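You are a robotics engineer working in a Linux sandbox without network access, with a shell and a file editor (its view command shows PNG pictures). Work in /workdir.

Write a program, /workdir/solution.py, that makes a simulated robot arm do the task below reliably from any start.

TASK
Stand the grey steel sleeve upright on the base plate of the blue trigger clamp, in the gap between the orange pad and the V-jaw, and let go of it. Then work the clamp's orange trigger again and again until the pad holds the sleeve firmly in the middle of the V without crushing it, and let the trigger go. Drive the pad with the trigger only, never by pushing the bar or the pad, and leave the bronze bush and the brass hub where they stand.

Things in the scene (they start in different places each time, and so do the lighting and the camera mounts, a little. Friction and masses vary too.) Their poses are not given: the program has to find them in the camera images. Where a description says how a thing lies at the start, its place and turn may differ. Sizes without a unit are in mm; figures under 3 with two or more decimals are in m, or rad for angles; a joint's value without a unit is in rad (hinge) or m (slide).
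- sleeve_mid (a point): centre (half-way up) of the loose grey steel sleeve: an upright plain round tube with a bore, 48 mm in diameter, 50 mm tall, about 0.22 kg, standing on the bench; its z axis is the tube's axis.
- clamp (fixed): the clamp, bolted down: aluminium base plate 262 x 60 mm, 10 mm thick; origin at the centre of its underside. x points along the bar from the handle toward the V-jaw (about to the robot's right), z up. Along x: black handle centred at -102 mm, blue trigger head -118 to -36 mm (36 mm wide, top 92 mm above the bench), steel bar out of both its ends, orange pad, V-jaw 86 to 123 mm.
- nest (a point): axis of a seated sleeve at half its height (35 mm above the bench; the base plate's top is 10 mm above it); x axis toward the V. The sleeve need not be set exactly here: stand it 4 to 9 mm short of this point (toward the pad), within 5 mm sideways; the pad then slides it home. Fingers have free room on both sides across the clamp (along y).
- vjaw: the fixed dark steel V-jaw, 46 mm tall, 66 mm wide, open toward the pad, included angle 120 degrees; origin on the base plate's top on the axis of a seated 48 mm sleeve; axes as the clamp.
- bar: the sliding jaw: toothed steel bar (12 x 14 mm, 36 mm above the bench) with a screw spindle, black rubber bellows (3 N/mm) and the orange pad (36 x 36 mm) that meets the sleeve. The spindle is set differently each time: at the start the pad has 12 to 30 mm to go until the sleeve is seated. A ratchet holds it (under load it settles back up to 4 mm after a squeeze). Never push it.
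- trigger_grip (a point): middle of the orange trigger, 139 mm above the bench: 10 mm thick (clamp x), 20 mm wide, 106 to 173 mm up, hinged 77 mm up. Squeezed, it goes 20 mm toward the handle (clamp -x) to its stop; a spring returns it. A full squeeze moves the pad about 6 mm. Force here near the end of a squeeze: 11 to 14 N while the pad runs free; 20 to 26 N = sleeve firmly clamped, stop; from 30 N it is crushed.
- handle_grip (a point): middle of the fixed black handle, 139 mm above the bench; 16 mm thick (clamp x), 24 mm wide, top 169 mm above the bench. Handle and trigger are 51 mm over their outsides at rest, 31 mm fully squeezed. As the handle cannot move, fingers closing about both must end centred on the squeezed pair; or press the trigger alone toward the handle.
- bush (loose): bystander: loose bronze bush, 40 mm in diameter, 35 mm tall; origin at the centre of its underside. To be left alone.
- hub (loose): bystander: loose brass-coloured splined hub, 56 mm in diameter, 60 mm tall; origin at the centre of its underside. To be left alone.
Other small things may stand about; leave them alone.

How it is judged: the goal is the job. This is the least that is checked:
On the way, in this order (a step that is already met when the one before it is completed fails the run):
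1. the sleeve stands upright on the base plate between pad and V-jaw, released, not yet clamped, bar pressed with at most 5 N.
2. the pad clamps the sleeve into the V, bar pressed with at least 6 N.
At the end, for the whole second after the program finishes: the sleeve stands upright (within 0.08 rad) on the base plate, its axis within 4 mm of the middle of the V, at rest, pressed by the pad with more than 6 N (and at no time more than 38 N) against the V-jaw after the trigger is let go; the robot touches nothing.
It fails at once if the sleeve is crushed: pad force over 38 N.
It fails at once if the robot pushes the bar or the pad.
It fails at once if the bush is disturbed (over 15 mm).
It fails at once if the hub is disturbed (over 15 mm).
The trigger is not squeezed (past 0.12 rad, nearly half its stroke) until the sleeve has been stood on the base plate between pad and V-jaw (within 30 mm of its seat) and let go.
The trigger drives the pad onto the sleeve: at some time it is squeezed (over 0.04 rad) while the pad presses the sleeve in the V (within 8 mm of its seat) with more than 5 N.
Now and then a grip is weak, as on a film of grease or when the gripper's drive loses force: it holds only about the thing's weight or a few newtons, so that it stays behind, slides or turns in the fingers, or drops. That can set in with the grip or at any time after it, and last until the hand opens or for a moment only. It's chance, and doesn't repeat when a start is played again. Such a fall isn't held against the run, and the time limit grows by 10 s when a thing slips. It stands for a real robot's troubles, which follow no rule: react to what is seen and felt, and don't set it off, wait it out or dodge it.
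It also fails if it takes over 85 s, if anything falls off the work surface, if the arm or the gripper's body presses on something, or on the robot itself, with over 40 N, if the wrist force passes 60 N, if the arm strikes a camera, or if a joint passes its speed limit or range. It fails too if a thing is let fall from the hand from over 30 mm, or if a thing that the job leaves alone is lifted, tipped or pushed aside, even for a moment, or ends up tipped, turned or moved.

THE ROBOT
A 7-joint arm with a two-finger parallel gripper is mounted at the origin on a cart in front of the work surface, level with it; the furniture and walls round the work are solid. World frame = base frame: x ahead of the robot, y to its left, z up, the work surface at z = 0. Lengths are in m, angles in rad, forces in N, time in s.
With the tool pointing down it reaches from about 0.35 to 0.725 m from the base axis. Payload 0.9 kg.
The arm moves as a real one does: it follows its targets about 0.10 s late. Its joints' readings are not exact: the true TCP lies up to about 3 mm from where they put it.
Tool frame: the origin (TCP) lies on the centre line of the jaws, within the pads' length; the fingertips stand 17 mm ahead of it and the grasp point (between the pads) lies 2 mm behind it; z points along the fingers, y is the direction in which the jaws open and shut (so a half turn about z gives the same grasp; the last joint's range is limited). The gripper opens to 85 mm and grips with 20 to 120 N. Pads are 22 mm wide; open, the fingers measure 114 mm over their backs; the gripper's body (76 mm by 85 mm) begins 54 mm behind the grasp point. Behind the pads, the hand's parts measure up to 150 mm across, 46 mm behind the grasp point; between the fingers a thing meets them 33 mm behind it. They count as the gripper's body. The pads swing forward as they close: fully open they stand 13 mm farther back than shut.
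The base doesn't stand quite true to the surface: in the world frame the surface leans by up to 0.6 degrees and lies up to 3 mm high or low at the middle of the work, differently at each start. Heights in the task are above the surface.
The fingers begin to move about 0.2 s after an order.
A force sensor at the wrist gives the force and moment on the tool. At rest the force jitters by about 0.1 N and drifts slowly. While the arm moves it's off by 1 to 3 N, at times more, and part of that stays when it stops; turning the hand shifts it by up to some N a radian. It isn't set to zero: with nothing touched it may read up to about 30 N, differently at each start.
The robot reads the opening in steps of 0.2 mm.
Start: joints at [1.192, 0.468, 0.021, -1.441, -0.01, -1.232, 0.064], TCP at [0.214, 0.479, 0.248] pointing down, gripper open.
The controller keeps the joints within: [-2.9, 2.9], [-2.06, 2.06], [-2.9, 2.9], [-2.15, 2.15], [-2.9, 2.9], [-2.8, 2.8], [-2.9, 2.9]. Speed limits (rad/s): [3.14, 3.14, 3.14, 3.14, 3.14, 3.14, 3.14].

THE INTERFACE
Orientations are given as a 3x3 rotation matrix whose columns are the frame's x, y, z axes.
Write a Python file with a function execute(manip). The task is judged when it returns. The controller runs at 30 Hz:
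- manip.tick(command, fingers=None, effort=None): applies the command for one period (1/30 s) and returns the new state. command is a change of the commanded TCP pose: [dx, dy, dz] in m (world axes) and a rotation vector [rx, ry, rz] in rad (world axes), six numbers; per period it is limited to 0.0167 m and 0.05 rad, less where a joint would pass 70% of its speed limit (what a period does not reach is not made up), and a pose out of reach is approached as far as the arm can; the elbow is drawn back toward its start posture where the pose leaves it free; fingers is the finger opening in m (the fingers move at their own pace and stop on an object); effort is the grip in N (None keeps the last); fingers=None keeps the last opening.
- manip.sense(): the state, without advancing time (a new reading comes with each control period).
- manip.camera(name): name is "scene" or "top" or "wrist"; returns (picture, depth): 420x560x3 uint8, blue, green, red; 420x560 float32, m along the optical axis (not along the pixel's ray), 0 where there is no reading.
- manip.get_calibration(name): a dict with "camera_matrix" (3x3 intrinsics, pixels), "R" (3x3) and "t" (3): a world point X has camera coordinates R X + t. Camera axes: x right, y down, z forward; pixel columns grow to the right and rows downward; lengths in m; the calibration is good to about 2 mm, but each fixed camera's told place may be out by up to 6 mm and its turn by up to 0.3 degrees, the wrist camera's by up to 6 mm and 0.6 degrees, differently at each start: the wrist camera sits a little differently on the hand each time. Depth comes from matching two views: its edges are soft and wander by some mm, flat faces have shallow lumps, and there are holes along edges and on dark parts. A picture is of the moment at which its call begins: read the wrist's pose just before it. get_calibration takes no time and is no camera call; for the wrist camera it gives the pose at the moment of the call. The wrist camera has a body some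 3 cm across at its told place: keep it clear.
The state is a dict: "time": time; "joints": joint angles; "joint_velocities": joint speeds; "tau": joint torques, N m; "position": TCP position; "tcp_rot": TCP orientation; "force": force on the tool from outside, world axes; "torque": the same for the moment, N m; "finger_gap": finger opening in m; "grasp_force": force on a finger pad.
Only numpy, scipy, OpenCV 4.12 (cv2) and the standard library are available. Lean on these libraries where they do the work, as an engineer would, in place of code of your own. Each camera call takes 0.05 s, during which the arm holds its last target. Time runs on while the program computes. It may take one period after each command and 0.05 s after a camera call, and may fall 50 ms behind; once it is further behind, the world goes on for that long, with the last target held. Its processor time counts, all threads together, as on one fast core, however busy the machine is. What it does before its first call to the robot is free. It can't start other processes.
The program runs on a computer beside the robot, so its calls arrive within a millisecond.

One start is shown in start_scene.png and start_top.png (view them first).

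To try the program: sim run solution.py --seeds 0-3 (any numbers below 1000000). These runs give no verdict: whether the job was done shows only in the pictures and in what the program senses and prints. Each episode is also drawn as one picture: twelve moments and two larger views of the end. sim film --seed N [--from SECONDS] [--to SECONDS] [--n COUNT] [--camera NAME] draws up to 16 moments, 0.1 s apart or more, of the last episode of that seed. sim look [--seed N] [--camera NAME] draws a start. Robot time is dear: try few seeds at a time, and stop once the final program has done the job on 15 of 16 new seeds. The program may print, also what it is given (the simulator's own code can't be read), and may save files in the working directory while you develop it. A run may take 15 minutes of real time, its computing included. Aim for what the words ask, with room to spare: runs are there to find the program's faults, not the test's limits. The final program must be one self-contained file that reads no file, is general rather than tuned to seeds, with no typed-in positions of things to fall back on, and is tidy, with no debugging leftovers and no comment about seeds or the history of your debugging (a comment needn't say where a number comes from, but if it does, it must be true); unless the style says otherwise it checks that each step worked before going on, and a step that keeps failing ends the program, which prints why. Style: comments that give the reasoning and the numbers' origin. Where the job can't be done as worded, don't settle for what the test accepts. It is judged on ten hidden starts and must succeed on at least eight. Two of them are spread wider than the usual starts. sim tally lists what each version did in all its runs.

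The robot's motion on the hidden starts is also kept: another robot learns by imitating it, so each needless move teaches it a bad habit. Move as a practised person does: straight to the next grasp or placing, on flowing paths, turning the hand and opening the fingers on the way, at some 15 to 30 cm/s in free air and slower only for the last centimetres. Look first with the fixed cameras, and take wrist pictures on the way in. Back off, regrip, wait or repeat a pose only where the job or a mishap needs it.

```bash
cd /workdir; ls -la; sim --help; nproc; python3 -c "import numpy,scipy,cv2;print(numpy.__version__,scipy.__version__,cv2.__version__)"
```

View /workdir/start_scene.png

View /workdir/start_top.png

```text
total 660
drwxr-xr-x  3 agent agent   4096 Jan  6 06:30 .
drwxr-xr-x 23 root  root    4096 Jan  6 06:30 ..
drwxr-xr-x  2 agent agent   4096 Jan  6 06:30 pics
-rw-r--r--  1 agent agent 303602 Jan  1  1970 start_scene.png
-rw-r--r--  1 agent agent 354165 Jan  1  1970 start_top.png
usage: sim [-h] {run,look,film,tally} ...

positional arguments:
  {run,look,film,tally}

options:
  -h, --help            show this help message and exit
4
2.3.5 1.16.1 4.12.0
```

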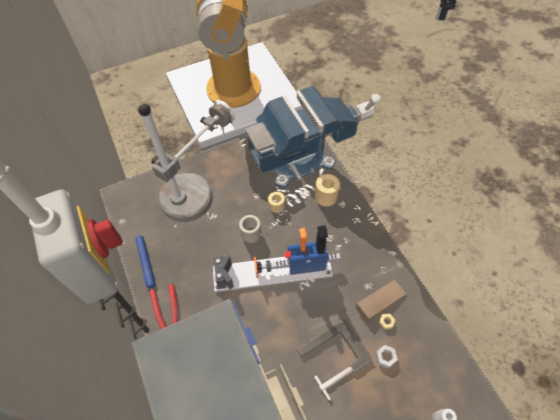

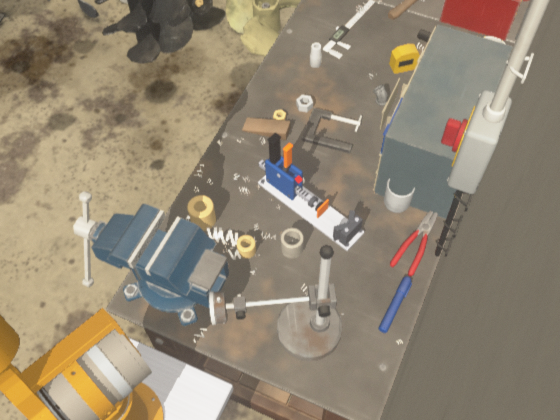

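```bash
cd /workdir; for c in run look film tally; do sim $c --help; done; ls pics; sim tally
```

```text
usage: sim run [-h] [--seeds SEEDS] [--film] program

positional arguments:
  program

options:
  -h, --help     show this help message and exit
  --seeds SEEDS
  --film
usage: sim look [-h] [--seed SEED] [--camera CAMERA]

options:
  -h, --help       show this help message and exit
  --seed SEED
  --camera CAMERA
usage: sim film [-h] [--seed SEED] [--from START] [--to STOP] [--n N]
                [--camera CAMERA]

options:
  -h, --help       show this help message and exit
  --seed SEED
  --from START
  --to STOP
  --n N
  --camera CAMERA
usage: sim tally [-h] [program]

positional arguments:
  program

options:
  -h, --help  show this help message and exit
no runs yet
```

```bash
cd /workdir; mkdir -p data; cat > cap.py <<'E'
import numpy as np, pickle, os, glob
def execute(manip):
    d={}
    d['state']=manip.sense()
    for n in ['scene','top','wrist']:
        d[n]=(manip.get_calibration(n),)+tuple(manip.camera(n))
    d['top2']=(manip.get_calibration('top'),)+tuple(manip.camera('top'))
    import time
    k=time.time_ns()
    pickle.dump(d,open(f'data/cap_{k}.pkl','wb'))
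    print(k,d['state']); 
    for n in ['scene','top','wrist']:
        c=d[n][0]; print(n,c['camera_matrix'],c['R'],-c['R'].T@c['t'])
E
time sim run cap.py --seeds 0-7; ls data pics
```

```text
seed 0: ran (1.5 s)
  peaks (forces smoothed over 0.04 s; joint_speed as a share of its limit): {'wrist_N': 0.06, 'joint_speed': 0.0}
  printed:
    1799217098762913710 {'time': 0.0, 'joints': array([ 1.19239992,  0.46904437,  0.02056166, -1.4421123 , -0.00968635,
           -1.23199881,  0.06440271]), 'joint_velocities': array([-1.01405398e-03, -5.70576254e-04, -7.95919119e-04,  1.59108306e-05,
            4.06529005e-04,  5.43376632e-04,  3.83836523e-04]), 'tau': array([-3.58804594e-02, -2.76582480e+01, -9.61681337e-01,  8.19568645e+00,
           -4.88833900e-01, -1.99502193e-02,  3.47293365e-03]), 'position': array([0.21425463, 0.47893554, 0.24768022]), 'tcp_rot': array([[ 4.08418794e-01,  9.12794417e-01, -6.63556864e-04],
           [ 9.12793475e-01, -4.08419327e-01, -1.31323422e-03],
           [-1.46972232e-03, -6.93408382e-05, -9.99998918e-01]]), 'force': array([  6.0229935 ,  11.60891786, -19.44702427]), 'torque': array([ 0.2756022 , -0.35126528, -0.12678599]), 'grasp_force': 0.0, 'finger_gap': 0.085466}
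    scene [[445.22509943   0.         277.98290863]
     [  0.         445.22509943 203.61285209]
     [  0.           0.           1.        ]] [[ 0.39949792  0.91671283 -0.00624546]
     [ 0.77075109 -0.33956158 -0.53911102]
     [-0.49633071  0.21056004 -0.84221155]] [ 0.95146418 -0.31738228  0.93031826]
    top [[652.29765538   0.         282.44001237]
     [  0.         652.29765538 213.07531407]
     [  0.           0.           1.        ]] [[ 0.4685239  -0.88344783 -0.00230034]
     [-0.74802304 -0.39531522 -0.53309231]
     [ 0.47004988  0.2514872  -0.84605396]] [-0.11667502 -0.41708259  1.22117985]
    wrist [[334.84730501   0.         277.48117033]
     [  0.         334.84730501 207.53168734]
     [  0.           0.           1.        ]] [[ 9.12803640e-01 -4.08398387e-01  5.20854647e-04]
     [-3.91835180e-01 -8.75422571e-01  2.83020341e-01]
     [-1.15129083e-01 -2.58546087e-01 -9.59113765e-01]] [0.25119073 0.54135646 0.37159006]
seed 1: ran (1.5 s)
  peaks (forces smoothed over 0.04 s; joint_speed as a share of its limit): {'wrist_N': 0.02, 'joint_speed': 0.0}
  printed:
    1799217098471661493 {'time': 0.0, 'joints': array([ 1.19240749,  0.46904888,  0.02056104, -1.44211758, -0.00968332,
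           -1.23199807,  0.0643994 ]), 'joint_velocities': array([-9.15535888e-04,  2.27640491e-05,  1.06843270e-03,  1.37874812e-03,
            4.24063103e-04, -3.73305192e-04,  3.64063251e-04]), 'tau': array([-1.82777582e-01, -2.13567673e+01, -9.93707553e-01,  8.24094896e+00,
           -4.96465749e-01, -2.51566434e-03,  3.42142163e-03]), 'position': array([0.21424978, 0.47893544, 0.24767605]), 'tcp_rot': array([[ 4.08410242e-01,  9.12798239e-01, -6.69241563e-04],
           [ 9.12797287e-01, -4.08410784e-01, -1.32079539e-03],
           [-1.47894518e-03, -7.14555169e-05, -9.99998904e-01]]), 'force': array([  1.73780101, -11.04378814,  -5.01404868]), 'torque': array([-0.11585344,  0.03556051, -0.13971044]), 'grasp_force': 0.0, 'finger_gap': 0.085466}
    scene [[445.22509943   0.         277.98290863]
     [  0.         445.22509943 203.61285209]
     [  0.           0.           1.        ]] [[ 0.40916443  0.9124597  -0.00133073]
     [ 0.77914599 -0.35014227 -0.51993453]
     [-0.47488525  0.21170188 -0.85420508]] [ 0.97517193 -0.29330627  0.92756088]
    top [[652.29765538   0.         282.44001237]
     [  0.         652.29765538 213.07531407]
     [  0.           0.           1.        ]] [[ 0.45842101 -0.8885736  -0.01694501]
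     [-0.77048371 -0.38785034 -0.50589225]
     [ 0.44295037  0.24496749 -0.86243023]] [-0.10702391 -0.4203047   1.22068114]
    wrist [[334.84730501   0.         277.48117033]
     [  0.         334.84730501 207.53168734]
     [  0.           0.           1.        ]] [[ 9.12806530e-01 -4.08391932e-01  5.18081872e-04]
     [-3.91827096e-01 -8.75423020e-01  2.83030144e-01]
     [-1.15133687e-01 -2.58554762e-01 -9.59110874e-01]] [0.25117771 0.54136224 0.37158848]
seed 2: ran (1.5 s)
  peaks (forces smoothed over 0.04 s; joint_speed as a share of its limit): {'wrist_N': 0.02, 'joint_speed': 0.0}
  printed:
    1799217098547808653 {'time': 0.0, 'joints': array([ 1.19240265,  0.46905623,  0.02055974, -1.44211152, -0.00968834,
           -1.2319921 ,  0.06440054]), 'joint_velocities': array([ 0.00069964,  0.00024879,  0.00061467, -0.0003745 ,  0.0003051 ,
           -0.00013511,  0.00030894]), 'tau': array([-1.72837094e-03, -2.15884505e+01, -9.56751546e-01,  8.18576099e+00,
           -4.85076560e-01, -2.33526084e-02, -6.31931546e-04]), 'position': array([0.21425536, 0.47893748, 0.24767442]), 'tcp_rot': array([[ 4.08415287e-01,  9.12795987e-01, -6.62763748e-04],
           [ 9.12795038e-01, -4.08415819e-01, -1.31822053e-03],
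           [-1.47394961e-03, -6.65860457e-05, -9.99998912e-01]]), 'force': array([ -0.45003109,  -4.22755371, -16.68270134]), 'torque': array([ 0.16299786,  0.22343416, -0.06271202]), 'grasp_force': 0.0, 'finger_gap': 0.085466}
    scene [[445.22509943   0.         277.98290863]
     [  0.         445.22509943 203.61285209]
     [  0.           0.           1.        ]] [[ 0.37872728  0.92537921  0.01545864]
     [ 0.79511344 -0.31677463 -0.51715419]
     [-0.47366683  0.20815177 -0.85575264]] [ 0.94498795 -0.31900041  0.93622268]
    top [[652.29765538   0.         282.44001237]
     [  0.         652.29765538 213.07531407]
     [  0.           0.           1.        ]] [[ 0.45111553 -0.89220959 -0.02137349]
     [-0.7633777  -0.3733483  -0.52712952]
     [ 0.46233026  0.25411236 -0.84951612]] [-0.13302418 -0.43711672  1.24053283]
    wrist [[334.84730501   0.         277.48117033]
     [  0.         334.84730501 207.53168734]
     [  0.           0.           1.        ]] [[ 9.12803166e-01 -4.08399446e-01  5.21914100e-04]
     [-3.91835535e-01 -8.75419895e-01  2.83028128e-01]
     [-1.15131637e-01 -2.58553476e-01 -9.59111467e-01]] [0.25116858 0.54136196 0.37158793]
seed 3: ran (1.5 s)
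  peaks (forces smoothed over 0.04 s; joint_speed as a share of its limit): {'wrist_N': 0.03, 'joint_speed': 0.0}
  printed:
    1799217098447553996 {'time': 0.0, 'joints': array([ 1.19239328,  0.46905544,  0.02055274, -1.44211212, -0.00968783,
           -1.23199478,  0.06440093]), 'joint_velocities': array([ 2.49051277e-04,  2.14562533e-04, -4.54896938e-04, -4.54425357e-04,
            1.58465234e-05, -1.57397694e-03,  1.37452693e-05]), 'tau': array([ 1.94058467e-01, -2.15707106e+01, -8.67022824e-01,  8.18580252e+00,
           -4.69419596e-01, -2.06222943e-02,  4.24252559e-03]), 'position': array([0.21426222, 0.47893282, 0.24767491]), 'tcp_rot': array([[ 4.08430043e-01,  9.12789386e-01, -6.61149852e-04],
           [ 9.12788431e-01, -4.08430573e-01, -1.32155634e-03],
           [-1.47633641e-03, -6.37266223e-05, -9.99998908e-01]]), 'force': array([ 5.47238009, -0.02657589,  0.50212105]), 'torque': array([-4.65898577e-05, -7.68143289e-02, -4.24216177e-02]), 'grasp_force': 0.0, 'finger_gap': 0.085466}
    scene [[445.22509943   0.         277.98290863]
     [  0.         445.22509943 203.61285209]
     [  0.           0.           1.        ]] [[ 0.39151484  0.920013    0.01709392]
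     [ 0.78816193 -0.32570216 -0.52222493]
     [-0.4748862   0.21793158 -0.85263645]] [ 0.94683723 -0.30353693  0.94342975]
    top [[652.29765538   0.         282.44001237]
     [  0.         652.29765538 213.07531407]
     [  0.           0.           1.        ]] [[ 0.48159801 -0.87638854 -0.00254825]
     [-0.74552026 -0.4081505  -0.52688966]
     [ 0.46071999  0.25564878 -0.84992988]] [-0.1278439  -0.4324769   1.23006874]
    wrist [[334.84730501   0.         277.48117033]
     [  0.         334.84730501 207.53168734]
     [  0.           0.           1.        ]] [[ 9.12798458e-01 -4.08409961e-01  5.28074057e-04]
     [-3.91847214e-01 -8.75414674e-01  2.83028108e-01]
     [-1.15129215e-01 -2.58554545e-01 -9.59111470e-01]] [0.2511931  0.54135716 0.37158653]
seed 4: ran (1.5 s)
  peaks (forces smoothed over 0.04 s; joint_speed as a share of its limit): {'wrist_N': 0.06, 'joint_speed': 0.0}
  printed:
    1799217113474481012 {'time': 0.0, 'joints': array([ 1.19240559,  0.46904031,  0.02055997, -1.44211479, -0.00968408,
           -1.23199954,  0.06439727]), 'joint_velocities': array([-0.00025764, -0.0003308 , -0.0004724 , -0.00040302,  0.00089861,
            0.0019965 , -0.0004347 ]), 'tau': array([-1.24951075e-01, -2.74173584e+01, -9.72291050e-01,  8.23815048e+00,
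           -4.96032177e-01,  1.84231937e-03, -1.57803726e-03]), 'position': array([0.2142516 , 0.47893541, 0.24768152]), 'tcp_rot': array([[ 4.08410695e-01,  9.12798041e-01, -6.64482431e-04],
           [ 9.12797100e-01, -4.08411229e-01, -1.31201681e-03],
           [-1.46898846e-03, -7.06959404e-05, -9.99998919e-01]]), 'force': array([-13.61433648,  -1.13451651,  -4.12052311]), 'torque': array([ 0.024776  ,  0.41408911, -0.1463418 ]), 'grasp_force': 0.0, 'finger_gap': 0.085466}
    scene [[445.22509943   0.         277.98290863]
     [  0.         445.22509943 203.61285209]
     [  0.           0.           1.        ]] [[ 0.36229846  0.93205971 -0.00212767]
     [ 0.80125221 -0.3126172  -0.5101621 ]
     [-0.47616669  0.18312615 -0.86007564]] [ 0.96828773 -0.28833091  0.95376014]
    top [[652.29765538   0.         282.44001237]
     [  0.         652.29765538 213.07531407]
     [  0.           0.           1.        ]] [[ 0.42724439 -0.90396959 -0.01735568]
     [-0.77424377 -0.35588392 -0.52334809]
     [ 0.46691415  0.23703506 -0.85194223]] [-0.10777932 -0.42062045  1.21933189]
    wrist [[334.84730501   0.         277.48117033]
     [  0.         334.84730501 207.53168734]
     [  0.           0.           1.        ]] [[ 9.12805142e-01 -4.08395032e-01  5.19368303e-04]
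     [-3.91831402e-01 -8.75423788e-01  2.83021806e-01]
     [-1.15130032e-01 -2.58547265e-01 -9.59113334e-01]] [0.25118052 0.54136143 0.37159412]
seed 5: ran (1.5 s)
  peaks (forces smoothed over 0.04 s; joint_speed as a share of its limit): {'wrist_N': 0.05, 'joint_speed': 0.0}
  printed:
    1799217113630069245 {'time': 0.0, 'joints': array([ 1.19240318,  0.46904592,  0.02056013, -1.44211439, -0.00968481,
           -1.23199622,  0.0643966 ]), 'joint_velocities': array([-0.00051043, -0.00088488,  0.00019662, -0.00034921,  0.00055712,
           -0.00069515, -0.00092118]), 'tau': array([-4.67249683e-02, -2.77384706e+01, -9.76964961e-01,  8.17711807e+00,
           -4.91749497e-01, -2.59219959e-02,  5.06916956e-03]), 'position': array([0.21425325, 0.47893588, 0.24767873]), 'tcp_rot': array([[ 4.08411939e-01,  9.12797484e-01, -6.64685783e-04],
           [ 9.12796541e-01, -4.08412474e-01, -1.31395927e-03],
           [-1.47084468e-03, -7.00862300e-05, -9.99998916e-01]]), 'force': array([  2.6701121 , -13.65936139,  -2.66590127]), 'torque': array([-0.81777601, -0.26778255,  0.57201143]), 'grasp_force': 0.0, 'finger_gap': 0.085466}
    scene [[445.22509943   0.         277.98290863]
     [  0.         445.22509943 203.61285209]
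     [  0.           0.           1.        ]] [[ 0.40959248  0.91226725 -0.00157087]
     [ 0.77807926 -0.35024228 -0.52146238]
     [-0.47626323  0.21236481 -0.85327283]] [ 0.95837602 -0.29252203  0.92760638]
    top [[652.29765538   0.         282.44001237]
     [  0.         652.29765538 213.07531407]
     [  0.           0.           1.        ]] [[ 0.44120041 -0.89724322 -0.01722771]
     [-0.761934   -0.36438441 -0.53542561]
     [ 0.47412949  0.24935638 -0.84440667]] [-0.14026933 -0.43323893  1.23870022]
    wrist [[334.84730501   0.         277.48117033]
     [  0.         334.84730501 207.53168734]
     [  0.           0.           1.        ]] [[ 9.12804197e-01 -4.08397145e-01  5.20057594e-04]
     [-3.91833822e-01 -8.75423285e-01  2.83020013e-01]
     [-1.15129295e-01 -2.58545632e-01 -9.59113863e-01]] [0.25117195 0.54135913 0.37159139]
seed 6: ran (1.5 s)
  peaks (forces smoothed over 0.04 s; joint_speed as a share of its limit): {'wrist_N': 0.02, 'joint_speed': 0.0}
  printed:
    1799217114091368017 {'time': 0.0, 'joints': array([ 1.192405  ,  0.46904883,  0.02056137, -1.44211575, -0.00968599,
           -1.2319959 ,  0.06439978]), 'joint_velocities': array([ 1.63941323e-04, -6.32690490e-04,  8.59143802e-05, -6.11974289e-04,
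           -6.87250885e-05,  3.51737728e-04,  5.27959644e-04]), 'tau': array([-1.63953923e-01, -2.14120893e+01, -9.97509019e-01,  8.22500892e+00,
           -5.02052459e-01, -6.53706968e-03,  7.85194496e-04]), 'position': array([0.21425201, 0.47893604, 0.24767677]), 'tcp_rot': array([[ 4.08411797e-01,  9.12797547e-01, -6.65596869e-04],
           [ 9.12796598e-01, -4.08412333e-01, -1.31781605e-03],
           [-1.47473723e-03, -6.93429381e-05, -9.99998910e-01]]), 'force': array([-6.07335031, 15.43818371,  1.7212559 ]), 'torque': array([0.40303563, 0.15178488, 0.06174694]), 'grasp_force': 0.0, 'finger_gap': 0.085466}
    scene [[445.22509943   0.         277.98290863]
     [  0.         445.22509943 203.61285209]
     [  0.           0.           1.        ]] [[ 0.38969031  0.92087642 -0.01131719]
     [ 0.78197918 -0.33735392 -0.52411916]
     [-0.48646688  0.19539435 -0.85156974]] [ 0.97583178 -0.28598674  0.95290566]
    top [[652.29765538   0.         282.44001237]
     [  0.         652.29765538 213.07531407]
     [  0.           0.           1.        ]] [[ 0.50228619 -0.86465659  0.00880709]
     [-0.73993962 -0.43506271 -0.51303977]
     [ 0.44743485  0.25117608 -0.85831966]] [-0.12383538 -0.4434719   1.24937534]
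    wrist [[334.84730501   0.         277.48117033]
     [  0.         334.84730501 207.53168734]
     [  0.           0.           1.        ]] [[ 9.12806555e-01 -4.08391877e-01  5.18053850e-04]
     [-3.91827056e-01 -8.75423095e-01  2.83029967e-01]
     [-1.15133623e-01 -2.58554596e-01 -9.59110927e-01]] [0.25117966 0.54136306 0.37158774]
seed 7: ran (1.5 s)
  peaks (forces smoothed over 0.04 s; joint_speed as a share of its limit): {'wrist_N': 0.1, 'joint_speed': 0.0}
  printed:
    1799217113881313971 {'time': 0.0, 'joints': array([ 1.1923963 ,  0.469062  ,  0.02055748, -1.44204426, -0.00968636,
           -1.23199644,  0.06439961]), 'joint_velocities': array([ 0.00010637,  0.00020061,  0.00075805,  0.00458149,  0.00034987,
            0.00041707, -0.00041104]), 'tau': array([ 6.36761121e-02, -2.16379012e+01, -9.41865419e-01,  1.05416527e+01,
           -4.82755397e-01, -3.16004750e-02,  3.78373843e-03]), 'position': array([0.21426802, 0.47895959, 0.24769314]), 'tcp_rot': array([[ 4.08423272e-01,  9.12792428e-01, -6.43523920e-04],
           [ 9.12791555e-01, -4.08423773e-01, -1.26442905e-03],
           [-1.41699173e-03, -7.09809500e-05, -9.99998994e-01]]), 'force': array([  3.24251068, -10.84441168,   1.20470948]), 'torque': array([-0.24084877, -0.06590768,  0.01102893]), 'grasp_force': 0.0, 'finger_gap': 0.085466}
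    scene [[445.22509943   0.         277.98290863]
     [  0.         445.22509943 203.61285209]
     [  0.           0.           1.        ]] [[ 0.40993678  0.91210779  0.00334866]
     [ 0.78257456 -0.34982885 -0.51497266]
     [-0.46853911  0.21372681 -0.85720006]] [ 0.93302883 -0.31306017  0.9276703 ]
    top [[652.29765538   0.         282.44001237]
     [  0.         652.29765538 213.07531407]
     [  0.           0.           1.        ]] [[ 0.43364359 -0.90098021 -0.01370725]
     [-0.77155395 -0.36340664 -0.52214951]
     [ 0.46546507  0.23700267 -0.85274381]] [-0.12146314 -0.4218757   1.20836988]
    wrist [[334.84730501   0.         277.48117033]
     [  0.         334.84730501 207.53168734]
     [  0.           0.           1.        ]] [[ 9.12799477e-01 -4.08407732e-01  4.88808718e-04]
     [-3.91900587e-01 -8.75567585e-01  2.82480680e-01]
     [-1.14939309e-01 -2.58039781e-01 -9.59272864e-01]] [0.25124141 0.54151656 0.37181433]
8 run
data:
cap_1799217098447553996.pkl
cap_1799217098471661493.pkl
cap_1799217098547808653.pkl
cap_1799217098762913710.pkl
cap_1799217113474481012.pkl
cap_1799217113630069245.pkl
cap_1799217113881313971.pkl
cap_1799217114091368017.pkl

pics:

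real	0m34.652s
user	0m0.017s
sys	0m0.017s
```

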